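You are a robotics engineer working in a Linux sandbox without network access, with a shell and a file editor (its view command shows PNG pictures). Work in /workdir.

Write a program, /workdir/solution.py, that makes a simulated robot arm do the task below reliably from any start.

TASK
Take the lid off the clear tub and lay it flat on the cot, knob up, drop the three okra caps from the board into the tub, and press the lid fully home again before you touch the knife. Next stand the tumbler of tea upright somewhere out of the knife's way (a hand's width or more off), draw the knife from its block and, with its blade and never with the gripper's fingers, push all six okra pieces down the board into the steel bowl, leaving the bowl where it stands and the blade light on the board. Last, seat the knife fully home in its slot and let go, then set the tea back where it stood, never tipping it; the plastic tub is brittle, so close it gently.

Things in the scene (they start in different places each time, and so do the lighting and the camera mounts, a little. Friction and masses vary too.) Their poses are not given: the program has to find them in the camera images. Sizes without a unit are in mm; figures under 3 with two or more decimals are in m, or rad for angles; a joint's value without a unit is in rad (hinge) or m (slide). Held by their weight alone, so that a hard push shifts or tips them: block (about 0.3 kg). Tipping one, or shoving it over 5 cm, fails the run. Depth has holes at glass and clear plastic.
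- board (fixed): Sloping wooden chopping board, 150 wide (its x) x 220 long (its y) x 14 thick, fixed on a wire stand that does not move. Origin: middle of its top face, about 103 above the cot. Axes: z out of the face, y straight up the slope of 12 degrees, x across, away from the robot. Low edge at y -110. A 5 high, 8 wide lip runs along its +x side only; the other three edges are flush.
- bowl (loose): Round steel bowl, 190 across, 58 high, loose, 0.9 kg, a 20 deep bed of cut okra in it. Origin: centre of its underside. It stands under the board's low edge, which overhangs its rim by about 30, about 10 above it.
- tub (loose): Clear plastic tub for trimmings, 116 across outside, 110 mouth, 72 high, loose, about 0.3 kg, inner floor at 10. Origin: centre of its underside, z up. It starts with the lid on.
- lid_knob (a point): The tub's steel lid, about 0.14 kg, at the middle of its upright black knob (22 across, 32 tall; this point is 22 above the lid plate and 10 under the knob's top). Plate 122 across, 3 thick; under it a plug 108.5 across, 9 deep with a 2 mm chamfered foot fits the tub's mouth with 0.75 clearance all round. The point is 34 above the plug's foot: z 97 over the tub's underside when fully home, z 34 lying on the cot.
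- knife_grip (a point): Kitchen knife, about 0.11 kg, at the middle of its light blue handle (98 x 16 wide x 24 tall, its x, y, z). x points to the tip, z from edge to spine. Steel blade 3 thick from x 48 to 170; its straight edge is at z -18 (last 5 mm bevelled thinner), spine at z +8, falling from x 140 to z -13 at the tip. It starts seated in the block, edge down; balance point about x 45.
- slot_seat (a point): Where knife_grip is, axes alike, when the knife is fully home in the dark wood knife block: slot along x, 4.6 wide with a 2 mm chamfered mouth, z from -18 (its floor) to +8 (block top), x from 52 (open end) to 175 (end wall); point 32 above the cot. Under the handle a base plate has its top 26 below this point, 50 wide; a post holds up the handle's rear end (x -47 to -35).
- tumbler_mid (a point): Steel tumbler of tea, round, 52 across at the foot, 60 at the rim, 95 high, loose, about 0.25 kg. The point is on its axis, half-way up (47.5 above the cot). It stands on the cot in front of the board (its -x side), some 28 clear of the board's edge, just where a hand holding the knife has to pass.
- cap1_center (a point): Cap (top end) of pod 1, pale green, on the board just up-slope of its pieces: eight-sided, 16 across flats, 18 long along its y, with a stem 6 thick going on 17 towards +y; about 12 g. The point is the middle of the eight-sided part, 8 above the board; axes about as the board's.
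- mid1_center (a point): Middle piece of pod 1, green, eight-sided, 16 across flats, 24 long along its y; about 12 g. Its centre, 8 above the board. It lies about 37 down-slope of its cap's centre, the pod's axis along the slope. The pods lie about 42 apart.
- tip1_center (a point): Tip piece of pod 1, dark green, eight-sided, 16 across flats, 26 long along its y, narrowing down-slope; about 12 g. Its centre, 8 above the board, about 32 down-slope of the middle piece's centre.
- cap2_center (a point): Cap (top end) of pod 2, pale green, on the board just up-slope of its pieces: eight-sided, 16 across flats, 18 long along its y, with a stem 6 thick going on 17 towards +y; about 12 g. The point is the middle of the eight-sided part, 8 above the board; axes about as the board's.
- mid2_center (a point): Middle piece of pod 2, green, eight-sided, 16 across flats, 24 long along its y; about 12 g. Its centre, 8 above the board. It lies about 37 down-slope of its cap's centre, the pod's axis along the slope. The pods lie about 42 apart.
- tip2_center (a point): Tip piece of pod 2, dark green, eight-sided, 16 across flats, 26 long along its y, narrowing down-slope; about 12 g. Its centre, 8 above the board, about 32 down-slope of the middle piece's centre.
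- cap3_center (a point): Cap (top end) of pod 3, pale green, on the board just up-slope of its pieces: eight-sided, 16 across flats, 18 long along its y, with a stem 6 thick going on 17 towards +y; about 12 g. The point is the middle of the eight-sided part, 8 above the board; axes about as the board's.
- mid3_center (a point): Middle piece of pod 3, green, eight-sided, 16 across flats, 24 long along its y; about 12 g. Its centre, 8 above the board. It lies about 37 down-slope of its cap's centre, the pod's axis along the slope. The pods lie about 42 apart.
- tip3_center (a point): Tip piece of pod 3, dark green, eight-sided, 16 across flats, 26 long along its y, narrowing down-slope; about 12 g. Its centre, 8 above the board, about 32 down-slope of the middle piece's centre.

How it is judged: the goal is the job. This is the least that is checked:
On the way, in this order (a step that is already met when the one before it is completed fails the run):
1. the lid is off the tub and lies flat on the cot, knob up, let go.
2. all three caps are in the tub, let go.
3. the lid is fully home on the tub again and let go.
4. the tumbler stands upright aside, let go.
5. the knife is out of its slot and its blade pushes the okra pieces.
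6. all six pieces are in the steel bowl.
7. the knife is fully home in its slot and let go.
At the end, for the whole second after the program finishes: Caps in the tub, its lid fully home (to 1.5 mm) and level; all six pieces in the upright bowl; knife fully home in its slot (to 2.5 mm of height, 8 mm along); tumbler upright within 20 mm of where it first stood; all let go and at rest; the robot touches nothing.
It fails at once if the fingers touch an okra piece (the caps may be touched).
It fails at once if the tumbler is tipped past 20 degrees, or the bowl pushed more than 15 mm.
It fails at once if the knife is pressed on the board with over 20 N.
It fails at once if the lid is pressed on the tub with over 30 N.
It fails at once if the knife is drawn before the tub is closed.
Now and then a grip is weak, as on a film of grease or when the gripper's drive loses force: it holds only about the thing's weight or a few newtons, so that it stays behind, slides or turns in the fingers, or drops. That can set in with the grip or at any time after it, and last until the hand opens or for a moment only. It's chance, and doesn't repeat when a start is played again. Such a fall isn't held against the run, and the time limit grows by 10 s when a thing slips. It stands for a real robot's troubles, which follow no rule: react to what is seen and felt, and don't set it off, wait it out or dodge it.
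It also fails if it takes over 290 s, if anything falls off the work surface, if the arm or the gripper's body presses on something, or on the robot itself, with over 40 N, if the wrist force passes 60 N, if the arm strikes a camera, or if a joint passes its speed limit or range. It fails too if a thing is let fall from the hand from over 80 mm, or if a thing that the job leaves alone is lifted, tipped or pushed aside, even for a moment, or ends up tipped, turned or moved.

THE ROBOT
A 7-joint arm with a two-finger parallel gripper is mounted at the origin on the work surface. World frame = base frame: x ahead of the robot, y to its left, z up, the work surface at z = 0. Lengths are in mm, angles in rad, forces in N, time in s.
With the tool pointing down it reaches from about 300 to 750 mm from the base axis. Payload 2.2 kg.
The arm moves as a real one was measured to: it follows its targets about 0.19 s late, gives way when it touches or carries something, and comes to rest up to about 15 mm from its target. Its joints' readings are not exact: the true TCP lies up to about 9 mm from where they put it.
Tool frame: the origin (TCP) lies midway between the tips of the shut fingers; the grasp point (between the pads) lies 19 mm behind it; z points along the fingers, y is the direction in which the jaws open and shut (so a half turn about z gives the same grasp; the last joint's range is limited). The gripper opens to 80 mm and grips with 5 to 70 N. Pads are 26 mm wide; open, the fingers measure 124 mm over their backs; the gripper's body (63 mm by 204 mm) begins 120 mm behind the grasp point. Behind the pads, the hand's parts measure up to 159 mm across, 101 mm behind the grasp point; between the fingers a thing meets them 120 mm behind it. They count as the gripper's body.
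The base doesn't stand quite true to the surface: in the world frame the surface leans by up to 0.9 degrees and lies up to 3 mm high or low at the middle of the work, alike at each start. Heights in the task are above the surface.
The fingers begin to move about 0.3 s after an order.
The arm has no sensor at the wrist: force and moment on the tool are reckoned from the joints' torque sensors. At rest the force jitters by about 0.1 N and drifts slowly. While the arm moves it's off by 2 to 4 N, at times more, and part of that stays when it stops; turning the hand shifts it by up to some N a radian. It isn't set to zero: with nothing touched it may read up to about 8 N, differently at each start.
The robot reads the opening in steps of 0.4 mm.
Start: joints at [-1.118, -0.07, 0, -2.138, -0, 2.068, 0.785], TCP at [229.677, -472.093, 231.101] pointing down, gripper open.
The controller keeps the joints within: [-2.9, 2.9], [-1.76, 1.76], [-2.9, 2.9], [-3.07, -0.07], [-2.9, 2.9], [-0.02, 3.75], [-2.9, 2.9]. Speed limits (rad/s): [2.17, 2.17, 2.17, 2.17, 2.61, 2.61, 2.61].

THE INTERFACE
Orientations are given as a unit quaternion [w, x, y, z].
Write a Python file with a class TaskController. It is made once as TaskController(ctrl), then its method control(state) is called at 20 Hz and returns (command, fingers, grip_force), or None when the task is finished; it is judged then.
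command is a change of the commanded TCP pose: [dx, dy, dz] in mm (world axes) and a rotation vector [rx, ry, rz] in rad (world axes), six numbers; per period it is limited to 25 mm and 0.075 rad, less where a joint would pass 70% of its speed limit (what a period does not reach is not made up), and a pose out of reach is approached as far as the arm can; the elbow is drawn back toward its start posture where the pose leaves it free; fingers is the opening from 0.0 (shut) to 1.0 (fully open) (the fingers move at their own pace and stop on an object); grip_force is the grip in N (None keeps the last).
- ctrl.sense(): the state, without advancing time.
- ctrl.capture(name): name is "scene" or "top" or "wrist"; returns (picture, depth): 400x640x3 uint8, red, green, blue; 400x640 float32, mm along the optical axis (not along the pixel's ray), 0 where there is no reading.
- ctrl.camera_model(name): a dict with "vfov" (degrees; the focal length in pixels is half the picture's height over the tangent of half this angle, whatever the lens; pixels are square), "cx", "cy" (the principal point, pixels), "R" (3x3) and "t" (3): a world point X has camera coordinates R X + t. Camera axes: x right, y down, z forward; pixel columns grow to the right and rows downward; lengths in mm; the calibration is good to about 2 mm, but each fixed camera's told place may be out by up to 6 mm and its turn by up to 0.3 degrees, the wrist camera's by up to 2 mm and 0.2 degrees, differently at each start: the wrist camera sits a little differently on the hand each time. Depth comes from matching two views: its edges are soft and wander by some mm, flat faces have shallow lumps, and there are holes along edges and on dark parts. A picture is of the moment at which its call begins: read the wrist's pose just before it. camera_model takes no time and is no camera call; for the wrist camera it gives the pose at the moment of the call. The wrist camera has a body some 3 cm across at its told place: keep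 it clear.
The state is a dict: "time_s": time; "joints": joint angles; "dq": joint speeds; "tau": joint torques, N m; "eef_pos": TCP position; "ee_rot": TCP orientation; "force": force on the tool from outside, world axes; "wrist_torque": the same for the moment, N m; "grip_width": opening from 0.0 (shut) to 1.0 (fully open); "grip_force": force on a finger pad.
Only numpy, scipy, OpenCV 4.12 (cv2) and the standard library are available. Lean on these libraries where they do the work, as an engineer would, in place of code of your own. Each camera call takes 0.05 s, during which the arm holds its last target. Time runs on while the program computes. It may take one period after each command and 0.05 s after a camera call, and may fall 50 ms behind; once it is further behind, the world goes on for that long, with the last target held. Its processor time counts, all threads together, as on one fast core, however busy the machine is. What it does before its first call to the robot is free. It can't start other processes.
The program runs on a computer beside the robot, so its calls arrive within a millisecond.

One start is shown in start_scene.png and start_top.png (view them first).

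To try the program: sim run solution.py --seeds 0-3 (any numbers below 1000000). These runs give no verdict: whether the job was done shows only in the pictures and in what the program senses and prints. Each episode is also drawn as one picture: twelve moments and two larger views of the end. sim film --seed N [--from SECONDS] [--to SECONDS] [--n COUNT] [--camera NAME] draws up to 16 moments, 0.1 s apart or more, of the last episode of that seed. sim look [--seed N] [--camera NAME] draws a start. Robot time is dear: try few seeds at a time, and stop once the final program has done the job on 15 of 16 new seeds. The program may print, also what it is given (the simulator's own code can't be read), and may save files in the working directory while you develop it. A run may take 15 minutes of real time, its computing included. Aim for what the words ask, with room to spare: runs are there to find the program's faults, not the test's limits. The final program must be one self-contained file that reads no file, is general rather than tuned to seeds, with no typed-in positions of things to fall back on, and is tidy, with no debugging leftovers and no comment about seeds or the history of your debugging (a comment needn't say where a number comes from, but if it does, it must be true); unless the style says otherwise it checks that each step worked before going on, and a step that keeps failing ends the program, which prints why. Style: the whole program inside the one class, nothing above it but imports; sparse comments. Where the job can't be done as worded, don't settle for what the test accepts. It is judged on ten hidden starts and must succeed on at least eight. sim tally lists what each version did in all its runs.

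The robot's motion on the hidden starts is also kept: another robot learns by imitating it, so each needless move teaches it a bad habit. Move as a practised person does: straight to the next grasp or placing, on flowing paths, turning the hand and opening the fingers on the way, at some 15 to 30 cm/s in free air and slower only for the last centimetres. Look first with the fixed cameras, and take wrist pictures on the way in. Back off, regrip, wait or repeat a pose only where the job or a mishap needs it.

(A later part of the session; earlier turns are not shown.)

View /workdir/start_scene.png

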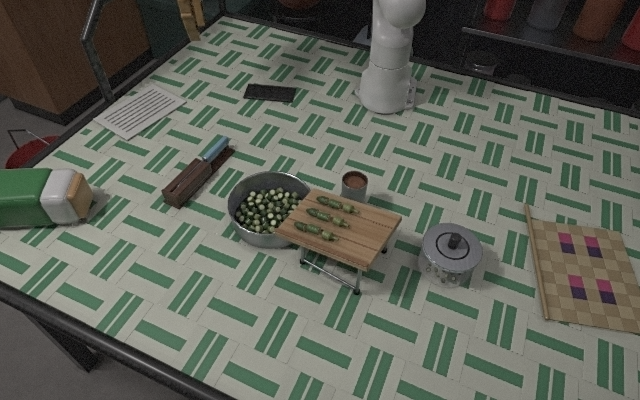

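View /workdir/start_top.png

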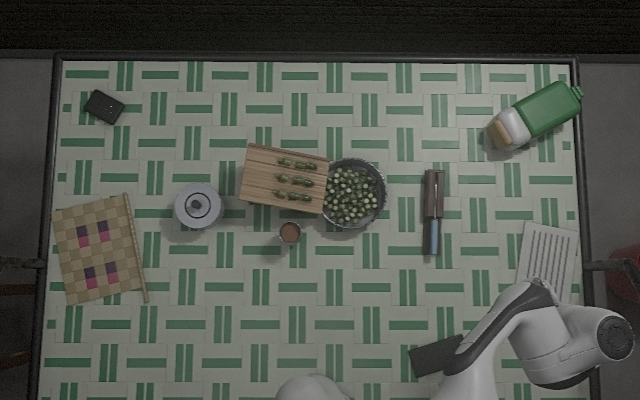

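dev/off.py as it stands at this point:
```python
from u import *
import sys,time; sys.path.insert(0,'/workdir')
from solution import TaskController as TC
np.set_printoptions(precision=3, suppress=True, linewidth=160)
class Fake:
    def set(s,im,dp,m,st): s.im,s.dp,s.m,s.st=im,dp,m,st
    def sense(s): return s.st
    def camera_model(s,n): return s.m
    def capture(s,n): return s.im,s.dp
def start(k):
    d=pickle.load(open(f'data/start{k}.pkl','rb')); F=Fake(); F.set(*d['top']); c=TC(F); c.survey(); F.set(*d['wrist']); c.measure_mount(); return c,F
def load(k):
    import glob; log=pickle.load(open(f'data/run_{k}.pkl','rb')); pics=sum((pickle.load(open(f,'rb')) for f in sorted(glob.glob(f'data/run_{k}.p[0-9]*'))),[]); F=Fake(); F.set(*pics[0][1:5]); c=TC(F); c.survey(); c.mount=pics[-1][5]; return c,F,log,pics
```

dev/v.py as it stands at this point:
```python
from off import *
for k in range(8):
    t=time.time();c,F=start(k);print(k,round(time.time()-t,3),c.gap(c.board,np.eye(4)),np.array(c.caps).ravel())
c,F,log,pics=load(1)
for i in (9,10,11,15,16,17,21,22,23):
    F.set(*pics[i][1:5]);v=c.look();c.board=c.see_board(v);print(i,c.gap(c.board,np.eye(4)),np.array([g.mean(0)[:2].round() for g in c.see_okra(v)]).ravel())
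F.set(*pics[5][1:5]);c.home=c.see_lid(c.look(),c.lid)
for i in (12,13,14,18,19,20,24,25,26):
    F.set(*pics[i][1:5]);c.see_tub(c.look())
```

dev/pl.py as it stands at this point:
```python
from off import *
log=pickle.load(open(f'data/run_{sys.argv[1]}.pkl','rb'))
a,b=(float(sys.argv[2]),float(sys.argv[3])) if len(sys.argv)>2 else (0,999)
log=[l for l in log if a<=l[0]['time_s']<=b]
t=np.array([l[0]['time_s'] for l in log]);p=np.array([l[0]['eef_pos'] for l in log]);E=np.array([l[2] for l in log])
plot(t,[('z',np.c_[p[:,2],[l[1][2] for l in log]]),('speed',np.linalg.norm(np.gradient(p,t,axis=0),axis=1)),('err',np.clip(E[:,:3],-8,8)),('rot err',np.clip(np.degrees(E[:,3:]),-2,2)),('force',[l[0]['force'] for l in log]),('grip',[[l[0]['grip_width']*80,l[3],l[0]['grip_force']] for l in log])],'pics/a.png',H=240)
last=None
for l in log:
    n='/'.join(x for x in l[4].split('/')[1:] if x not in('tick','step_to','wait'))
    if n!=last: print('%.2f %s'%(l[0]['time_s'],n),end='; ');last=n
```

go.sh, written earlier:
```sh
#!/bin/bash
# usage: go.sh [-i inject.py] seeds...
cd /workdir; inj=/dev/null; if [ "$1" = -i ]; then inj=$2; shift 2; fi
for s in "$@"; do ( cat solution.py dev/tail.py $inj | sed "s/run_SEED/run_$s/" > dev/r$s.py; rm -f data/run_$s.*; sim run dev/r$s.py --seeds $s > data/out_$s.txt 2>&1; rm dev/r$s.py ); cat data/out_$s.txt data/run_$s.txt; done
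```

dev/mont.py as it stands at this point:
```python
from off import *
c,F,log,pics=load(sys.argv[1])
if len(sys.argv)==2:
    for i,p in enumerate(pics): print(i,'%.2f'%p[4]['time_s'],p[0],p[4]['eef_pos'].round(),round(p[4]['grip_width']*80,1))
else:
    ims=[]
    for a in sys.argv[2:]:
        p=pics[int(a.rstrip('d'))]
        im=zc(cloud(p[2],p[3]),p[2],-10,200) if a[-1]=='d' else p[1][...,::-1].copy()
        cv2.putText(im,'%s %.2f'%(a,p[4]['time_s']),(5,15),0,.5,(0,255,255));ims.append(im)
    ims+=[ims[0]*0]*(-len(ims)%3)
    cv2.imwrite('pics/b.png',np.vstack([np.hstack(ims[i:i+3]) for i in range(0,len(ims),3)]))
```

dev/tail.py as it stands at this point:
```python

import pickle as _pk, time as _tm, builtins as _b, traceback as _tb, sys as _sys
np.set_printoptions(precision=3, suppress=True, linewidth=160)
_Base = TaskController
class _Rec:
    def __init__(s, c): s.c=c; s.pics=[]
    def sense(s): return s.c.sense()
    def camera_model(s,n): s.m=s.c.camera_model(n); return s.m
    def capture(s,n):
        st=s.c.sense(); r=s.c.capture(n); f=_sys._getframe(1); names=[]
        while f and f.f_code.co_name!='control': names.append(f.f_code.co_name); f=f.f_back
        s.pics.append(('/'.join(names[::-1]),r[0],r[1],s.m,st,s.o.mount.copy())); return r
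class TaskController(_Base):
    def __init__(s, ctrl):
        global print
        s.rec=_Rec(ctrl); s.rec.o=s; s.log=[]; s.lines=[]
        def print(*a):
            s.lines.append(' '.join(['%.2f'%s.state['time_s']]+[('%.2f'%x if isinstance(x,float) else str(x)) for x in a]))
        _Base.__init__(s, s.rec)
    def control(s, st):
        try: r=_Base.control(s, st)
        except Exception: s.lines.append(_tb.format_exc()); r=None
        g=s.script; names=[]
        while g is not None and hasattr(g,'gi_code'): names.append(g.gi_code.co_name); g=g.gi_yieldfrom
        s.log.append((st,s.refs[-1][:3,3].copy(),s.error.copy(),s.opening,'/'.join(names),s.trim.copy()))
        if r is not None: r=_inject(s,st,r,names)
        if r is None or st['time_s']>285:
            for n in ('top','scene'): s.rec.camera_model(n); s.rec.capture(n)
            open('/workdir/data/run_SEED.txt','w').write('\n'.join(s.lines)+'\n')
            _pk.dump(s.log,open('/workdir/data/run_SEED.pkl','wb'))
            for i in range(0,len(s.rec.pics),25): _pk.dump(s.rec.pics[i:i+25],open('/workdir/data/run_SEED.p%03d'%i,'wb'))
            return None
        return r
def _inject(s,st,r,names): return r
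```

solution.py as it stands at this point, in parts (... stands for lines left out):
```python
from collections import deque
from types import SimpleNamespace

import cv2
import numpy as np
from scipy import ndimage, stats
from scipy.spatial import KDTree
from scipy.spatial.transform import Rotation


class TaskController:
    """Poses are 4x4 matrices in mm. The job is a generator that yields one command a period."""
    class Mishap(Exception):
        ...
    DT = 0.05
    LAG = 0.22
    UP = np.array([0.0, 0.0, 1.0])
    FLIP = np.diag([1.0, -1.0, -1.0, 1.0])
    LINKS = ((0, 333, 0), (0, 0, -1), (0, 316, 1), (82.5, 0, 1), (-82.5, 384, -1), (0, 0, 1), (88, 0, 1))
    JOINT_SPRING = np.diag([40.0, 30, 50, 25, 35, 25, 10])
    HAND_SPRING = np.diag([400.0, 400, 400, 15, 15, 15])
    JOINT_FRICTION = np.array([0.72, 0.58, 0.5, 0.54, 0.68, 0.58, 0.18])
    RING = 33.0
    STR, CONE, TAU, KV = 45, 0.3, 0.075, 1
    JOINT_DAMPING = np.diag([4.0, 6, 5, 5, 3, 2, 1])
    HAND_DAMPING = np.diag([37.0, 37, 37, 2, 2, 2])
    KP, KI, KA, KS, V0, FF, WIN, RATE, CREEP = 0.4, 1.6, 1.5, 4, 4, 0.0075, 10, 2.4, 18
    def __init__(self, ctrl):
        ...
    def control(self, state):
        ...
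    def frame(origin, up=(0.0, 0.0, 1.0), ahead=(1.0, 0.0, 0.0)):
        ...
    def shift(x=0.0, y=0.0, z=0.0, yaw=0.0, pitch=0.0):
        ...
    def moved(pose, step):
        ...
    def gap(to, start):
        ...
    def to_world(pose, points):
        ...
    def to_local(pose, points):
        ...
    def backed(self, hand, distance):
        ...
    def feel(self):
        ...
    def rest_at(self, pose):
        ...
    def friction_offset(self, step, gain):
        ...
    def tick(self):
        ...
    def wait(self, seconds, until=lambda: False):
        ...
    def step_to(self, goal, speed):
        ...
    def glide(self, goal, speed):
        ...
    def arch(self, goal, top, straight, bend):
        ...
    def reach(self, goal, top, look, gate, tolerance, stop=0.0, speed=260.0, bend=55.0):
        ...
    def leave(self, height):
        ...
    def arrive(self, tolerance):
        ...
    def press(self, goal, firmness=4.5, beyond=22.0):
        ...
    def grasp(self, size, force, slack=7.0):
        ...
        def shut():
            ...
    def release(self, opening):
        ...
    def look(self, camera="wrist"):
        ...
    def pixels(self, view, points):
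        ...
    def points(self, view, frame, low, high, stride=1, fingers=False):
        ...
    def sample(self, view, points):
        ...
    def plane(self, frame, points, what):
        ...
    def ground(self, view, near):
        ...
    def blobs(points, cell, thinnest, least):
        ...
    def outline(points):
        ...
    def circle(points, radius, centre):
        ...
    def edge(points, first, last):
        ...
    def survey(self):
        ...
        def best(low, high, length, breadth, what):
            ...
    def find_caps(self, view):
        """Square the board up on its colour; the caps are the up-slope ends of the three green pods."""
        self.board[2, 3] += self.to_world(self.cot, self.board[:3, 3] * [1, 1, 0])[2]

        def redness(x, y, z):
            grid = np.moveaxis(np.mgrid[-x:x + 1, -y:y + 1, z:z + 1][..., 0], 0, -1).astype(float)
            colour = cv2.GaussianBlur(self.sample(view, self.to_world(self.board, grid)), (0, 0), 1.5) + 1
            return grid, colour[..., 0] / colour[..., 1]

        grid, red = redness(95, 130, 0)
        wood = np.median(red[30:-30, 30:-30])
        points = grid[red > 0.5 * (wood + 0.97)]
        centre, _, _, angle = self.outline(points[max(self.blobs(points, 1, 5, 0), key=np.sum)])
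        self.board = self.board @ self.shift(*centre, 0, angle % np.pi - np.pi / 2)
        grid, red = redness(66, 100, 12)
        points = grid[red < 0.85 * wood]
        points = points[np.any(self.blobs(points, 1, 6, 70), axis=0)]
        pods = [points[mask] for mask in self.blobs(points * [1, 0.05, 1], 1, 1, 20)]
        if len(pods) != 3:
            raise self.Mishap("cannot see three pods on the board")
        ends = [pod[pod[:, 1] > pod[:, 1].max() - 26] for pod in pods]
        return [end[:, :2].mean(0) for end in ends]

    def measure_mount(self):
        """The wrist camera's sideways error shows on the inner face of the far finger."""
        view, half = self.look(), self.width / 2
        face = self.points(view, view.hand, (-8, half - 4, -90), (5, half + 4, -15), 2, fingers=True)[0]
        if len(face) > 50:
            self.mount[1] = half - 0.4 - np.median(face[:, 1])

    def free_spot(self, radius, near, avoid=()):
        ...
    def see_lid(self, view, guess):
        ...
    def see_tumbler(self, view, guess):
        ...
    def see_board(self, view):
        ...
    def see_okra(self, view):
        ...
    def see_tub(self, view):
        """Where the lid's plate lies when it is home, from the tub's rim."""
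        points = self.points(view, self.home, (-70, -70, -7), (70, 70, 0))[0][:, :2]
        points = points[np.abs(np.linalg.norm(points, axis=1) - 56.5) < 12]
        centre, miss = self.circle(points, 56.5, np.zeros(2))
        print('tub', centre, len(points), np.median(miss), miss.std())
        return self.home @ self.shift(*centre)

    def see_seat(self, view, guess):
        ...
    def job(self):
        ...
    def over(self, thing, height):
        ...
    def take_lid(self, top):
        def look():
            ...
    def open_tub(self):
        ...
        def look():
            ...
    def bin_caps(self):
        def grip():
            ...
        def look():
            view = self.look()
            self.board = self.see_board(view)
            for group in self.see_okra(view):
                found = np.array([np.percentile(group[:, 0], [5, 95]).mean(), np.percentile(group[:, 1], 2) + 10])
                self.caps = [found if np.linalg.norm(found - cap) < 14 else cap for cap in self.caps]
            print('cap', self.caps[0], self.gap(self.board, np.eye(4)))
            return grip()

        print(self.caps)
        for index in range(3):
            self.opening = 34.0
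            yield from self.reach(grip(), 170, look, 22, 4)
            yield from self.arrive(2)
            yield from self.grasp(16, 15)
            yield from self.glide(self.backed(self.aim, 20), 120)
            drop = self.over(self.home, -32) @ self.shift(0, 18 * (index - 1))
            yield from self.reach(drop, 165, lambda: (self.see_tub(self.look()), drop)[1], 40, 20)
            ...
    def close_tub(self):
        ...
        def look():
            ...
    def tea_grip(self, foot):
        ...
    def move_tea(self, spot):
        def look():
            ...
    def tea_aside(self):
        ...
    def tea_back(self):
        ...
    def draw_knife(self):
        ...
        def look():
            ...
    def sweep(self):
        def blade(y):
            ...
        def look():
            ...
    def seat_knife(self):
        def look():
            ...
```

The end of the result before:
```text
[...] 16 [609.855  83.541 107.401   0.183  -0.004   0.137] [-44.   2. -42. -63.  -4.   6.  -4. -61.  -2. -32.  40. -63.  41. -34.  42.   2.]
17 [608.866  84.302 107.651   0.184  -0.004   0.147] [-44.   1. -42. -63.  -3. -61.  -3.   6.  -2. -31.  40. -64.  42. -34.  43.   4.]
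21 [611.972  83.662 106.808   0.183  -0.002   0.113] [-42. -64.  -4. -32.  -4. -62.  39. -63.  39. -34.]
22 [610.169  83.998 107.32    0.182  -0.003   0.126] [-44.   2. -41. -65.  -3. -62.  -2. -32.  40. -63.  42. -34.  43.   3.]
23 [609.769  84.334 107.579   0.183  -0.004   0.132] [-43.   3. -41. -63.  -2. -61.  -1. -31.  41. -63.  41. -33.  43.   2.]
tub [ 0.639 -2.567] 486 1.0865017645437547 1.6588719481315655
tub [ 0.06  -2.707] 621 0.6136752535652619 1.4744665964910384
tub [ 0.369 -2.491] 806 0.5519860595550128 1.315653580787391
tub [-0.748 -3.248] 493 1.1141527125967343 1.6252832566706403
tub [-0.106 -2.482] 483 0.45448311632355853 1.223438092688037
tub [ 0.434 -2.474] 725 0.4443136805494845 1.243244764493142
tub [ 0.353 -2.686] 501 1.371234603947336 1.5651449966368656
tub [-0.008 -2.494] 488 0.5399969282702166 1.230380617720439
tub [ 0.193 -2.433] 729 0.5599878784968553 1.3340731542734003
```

```bash
cd /workdir; python3 - <<'E'
s=open('solution.py').read()
a=s.index("        grid, red = redness(66, 100, 12)");b=s.index("    def measure_mount(")
s=s[:a]+'''        grid, red = redness(70, 104, 12)
        pod = np.zeros((21, 101), np.float32)
        for centre, half in ((85, 11), (47, 12), (15, 11)):
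            pod[4:-4, centre - half:centre + half] = 1
        match = cv2.matchTemplate(-red, pod, cv2.TM_CCOEFF_NORMED)
        lanes = signal.find_peaks(match.max(1), height=0.4, distance=25)[0]
        if len(lanes) != 3:
            raise self.Mishap("cannot see three pods on the board")
        return [grid[i + 10, match[i].argmax() + 84, :2] for i in lanes]

'''+s[b:]
s=s.replace("ndimage, stats","ndimage, signal, stats").replace("Square the board up on its colour; the caps are the up-slope ends of the three green pods.","Square the board up on its colour, then match a pod's three green parts: the cap is the top one.")
open('solution.py','w').write(s)
E
cat > dev/v.py <<'E'
from off import *
for k in range(8):
    t=time.time();c,F=start(k);print(k,np.array(c.caps).ravel())
c,F,log,pics=load(1)
F.set(*pics[5][1:5]);c.home=c.see_lid(c.look(),c.lid);print(c.gap(c.home,np.eye(4)))
for i in (2,3,4):F.set(*pics[i][1:5]);print(c.gap(c.see_lid(c.look(),c.lid),np.eye(4)))
R=[]
for i in (4,12,14):
    F.set(*pics[i][1:5]);v=c.look();m=pics[i][3].copy();m['t']=-m['R']@v.pose[:3,3];H=c.home@c.shift(z=-3 if i>4 else 0)
    P=c.to_local(H,cloud(pics[i][2],m));r=[ortho(x,m,H[:3,3],H[:3,:3],70,70,.2) for x in (pics[i][1][...,::-1].copy(),zc(P,pics[i][2],-12,6))]
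    for x in r:
        for q in ((55,58) if i>4 else (33,61)):
            for a in np.arange(0,6.28,.1): cv2.circle(x,(int(350+q*5*np.cos(a)),int(350+q*5*np.sin(a))),1,(0,0,255),-1)
    R.append(np.vstack(r))
cv2.imwrite('pics/b.png',np.hstack(R))
E
python3 dev/v.py
```

View /workdir/pics/b.png

```text
0 [-41.  12.   0.  11.  41.  12.]
1 [-43.   9.  -2.  11.  43.   9.]
2 [-40.  12.   3.  12.  42.  10.]
3 [-42.  11.   1.  12.  42.  12.]
4 [-43.  10.  -1.  10.  43.  10.]
5 [-41.  12.  -1.  12.  41.  12.]
6 [-41.  10.   0.  11.  42.  11.]
7 [-40.  10.   1.  10.  43.  11.]
[ 537.334 -359.086   82.835   -0.025   -0.012    0.   ]
[ 535.896 -361.438   82.335   -0.024   -0.01     0.   ]
[ 536.043 -361.49    82.513   -0.027   -0.01     0.   ]
[ 536.593 -360.863   82.877   -0.025   -0.012    0.   ]
```

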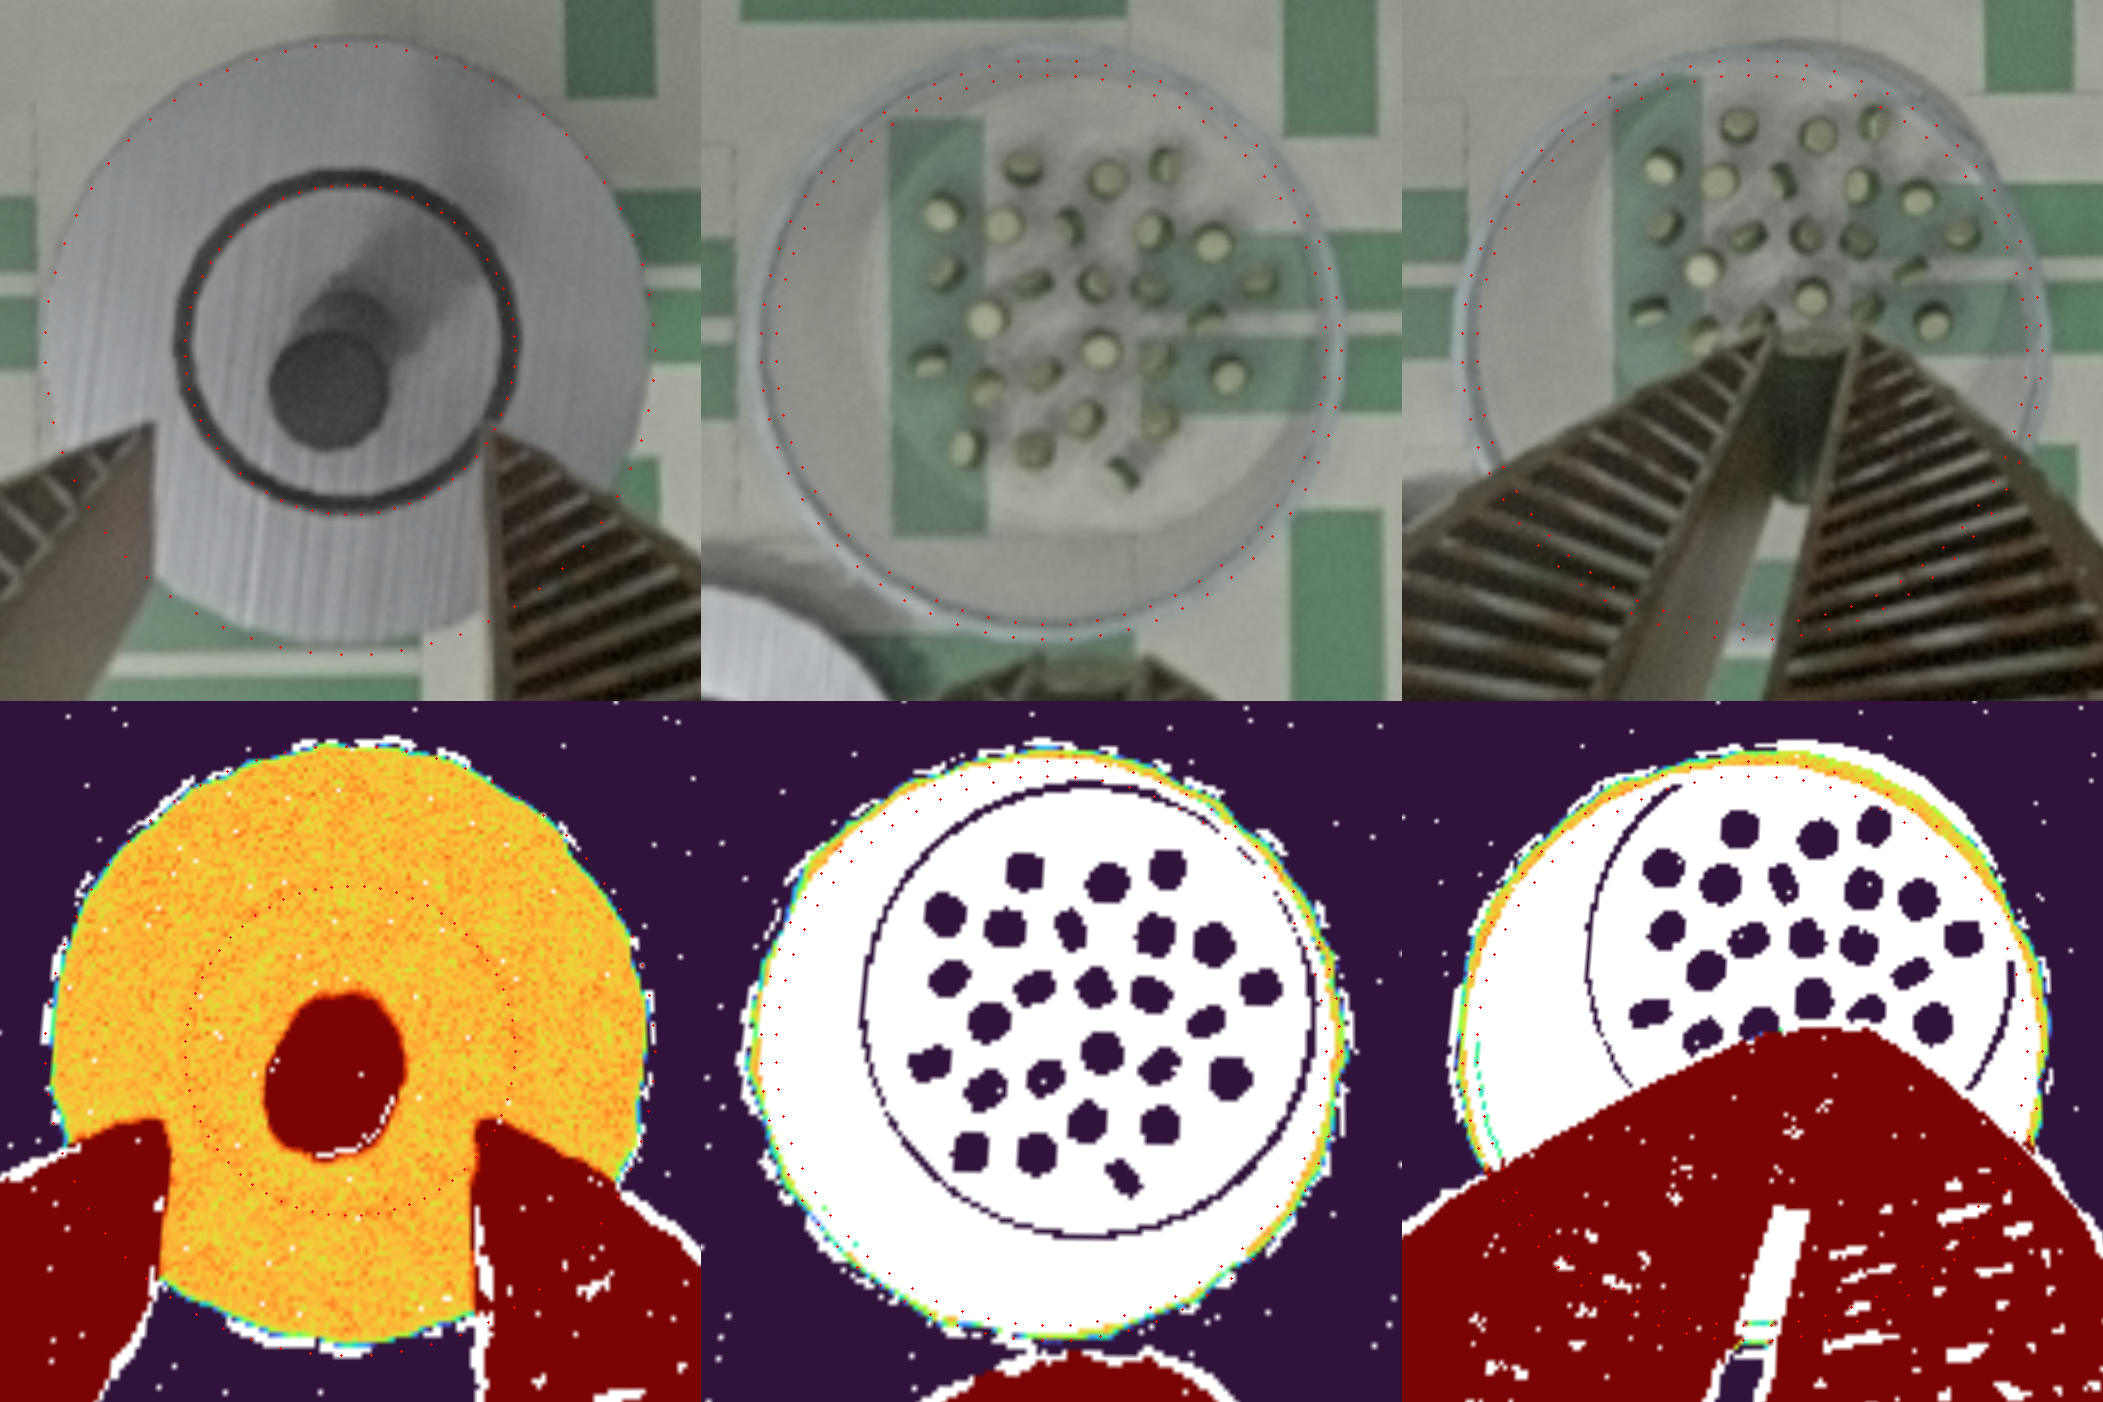

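```bash
cd /workdir; python3 - <<'E'
s=open('solution.py').read()
s=s.replace("centre, miss = self.circle(points, 56.5, np.zeros(2))","centre, miss = self.circle(points, 57.1, np.zeros(2))")
s=s.replace("yield from self.reach(drop, 165, lambda: (self.see_tub(self.look()), drop)[1], 40, 20)","yield from self.reach(drop, 165, lambda: (setattr(self,'home',self.see_tub(self.look())), drop)[1], 25, 20)")
open('solution.py','w').write(s)
s=open('dev/tail.py').read()
s=s.replace("s.trim.copy()))","s.trim.copy(),s.sent.copy()))")
open('dev/tail.py','w').write(s)
s=open('dev/go.sh').read()
s=s.replace("rm dev/r$s.py ); cat data/out_$s.txt data/run_$s.txt; done","rm dev/r$s.py ) & done; wait; for s in \"$@\"; do cat data/out_$s.txt data/run_$s.txt; done")
open('dev/go.sh','w').write(s)
E
time dev/go.sh 1 2 3; python3 dev/pl.py 1 32 80
```

View /workdir/pics/a.png

```text
seed 1: ran (14.5 s, 0.05 s of it while the program computed)
  peaks (forces smoothed over 0.04 s; joint_speed as a share of its limit): {'wrist_N': 24.76, 'joint_speed': 0.33}
seed 1 drawn, picture: /workdir/pics/film_14_1.png
1 run
6.65 lid down -0.51
7.20 [array([-43.,   9.]), array([-2., 11.]), array([43.,  9.])]
8.80 cap [-43.   9.] [656.825  88.445 106.307   0.186   0.003   0.113]
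9.20 cap [-42.155   5.971] [647.309  89.27  107.803   0.184  -0.003   0.13 ]
9.40 cap [-42.155   5.971] [622.539  86.46  107.9     0.184  -0.002   0.129]
13.10 Stopped: the fingers shut to 0 mm, not 16
seed 2: ran (14.45 s)
  peaks (forces smoothed over 0.04 s; joint_speed as a share of its limit): {'wrist_N': 19.03, 'joint_speed': 0.35}
seed 2 drawn, picture: /workdir/pics/film_13_2.png
1 run
6.85 lid down -1.16
7.45 [array([-40.,  12.]), array([ 3., 12.]), array([42., 10.])]
9.00 cap [-40.  12.] [659.014  34.578 108.618   0.189  -0.028  -0.13 ]
9.50 cap [-38.865   5.027] [635.117  39.761 109.872   0.186  -0.033  -0.144]
9.65 cap [-38.865   5.027] [610.401  43.973 109.74    0.188  -0.032  -0.134]
13.05 Stopped: the fingers shut to 0 mm, not 16
seed 3: ran (15.05 s)
  peaks (forces smoothed over 0.04 s; joint_speed as a share of its limit): {'wrist_N': 9.97, 'joint_speed': 0.33}
seed 3 drawn, picture: /workdir/pics/film_12_3.png
1 run
8.75 lid down -0.58
9.35 [array([-42.,  11.]), array([ 1., 12.]), array([42., 12.])]
10.40 cap [-42.  11.] [556.402 125.225 126.662   0.184  -0.054   0.358]
10.45 cap [-42.  11.] [569.221 115.098 124.74    0.185  -0.051   0.329]
11.20 cap [-42.  11.] [574.713  91.62  118.278   0.184  -0.045   0.329]
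13.65 Stopped: the fingers shut to 0 mm, not 16

real	0m24.872s
user	0m0.102s
sys	0m0.045s
Traceback (most recent call last):
  File "/workdir/dev/pl.py", line 6, in <module>
    plot(t,[('z',np.c_[p[:,2],[l[1][2] for l in log]]),('speed',np.linalg.norm(np.gradient(p,t,axis=0),axis=1)),('err',np.clip(E[:,:3],-8,8)),('rot err',np.clip(np.degrees(E[:,3:]),-2,2)),('force',[l[0]['force'] for l in log]),('grip',[[l[0]['grip_width']*80,l[3],l[0]['grip_force']] for l in log])],'pics/a.png',H=240)
                       ~^^^^^
IndexError: too many indices for array: array is 1-dimensional, but 2 were indexed
```

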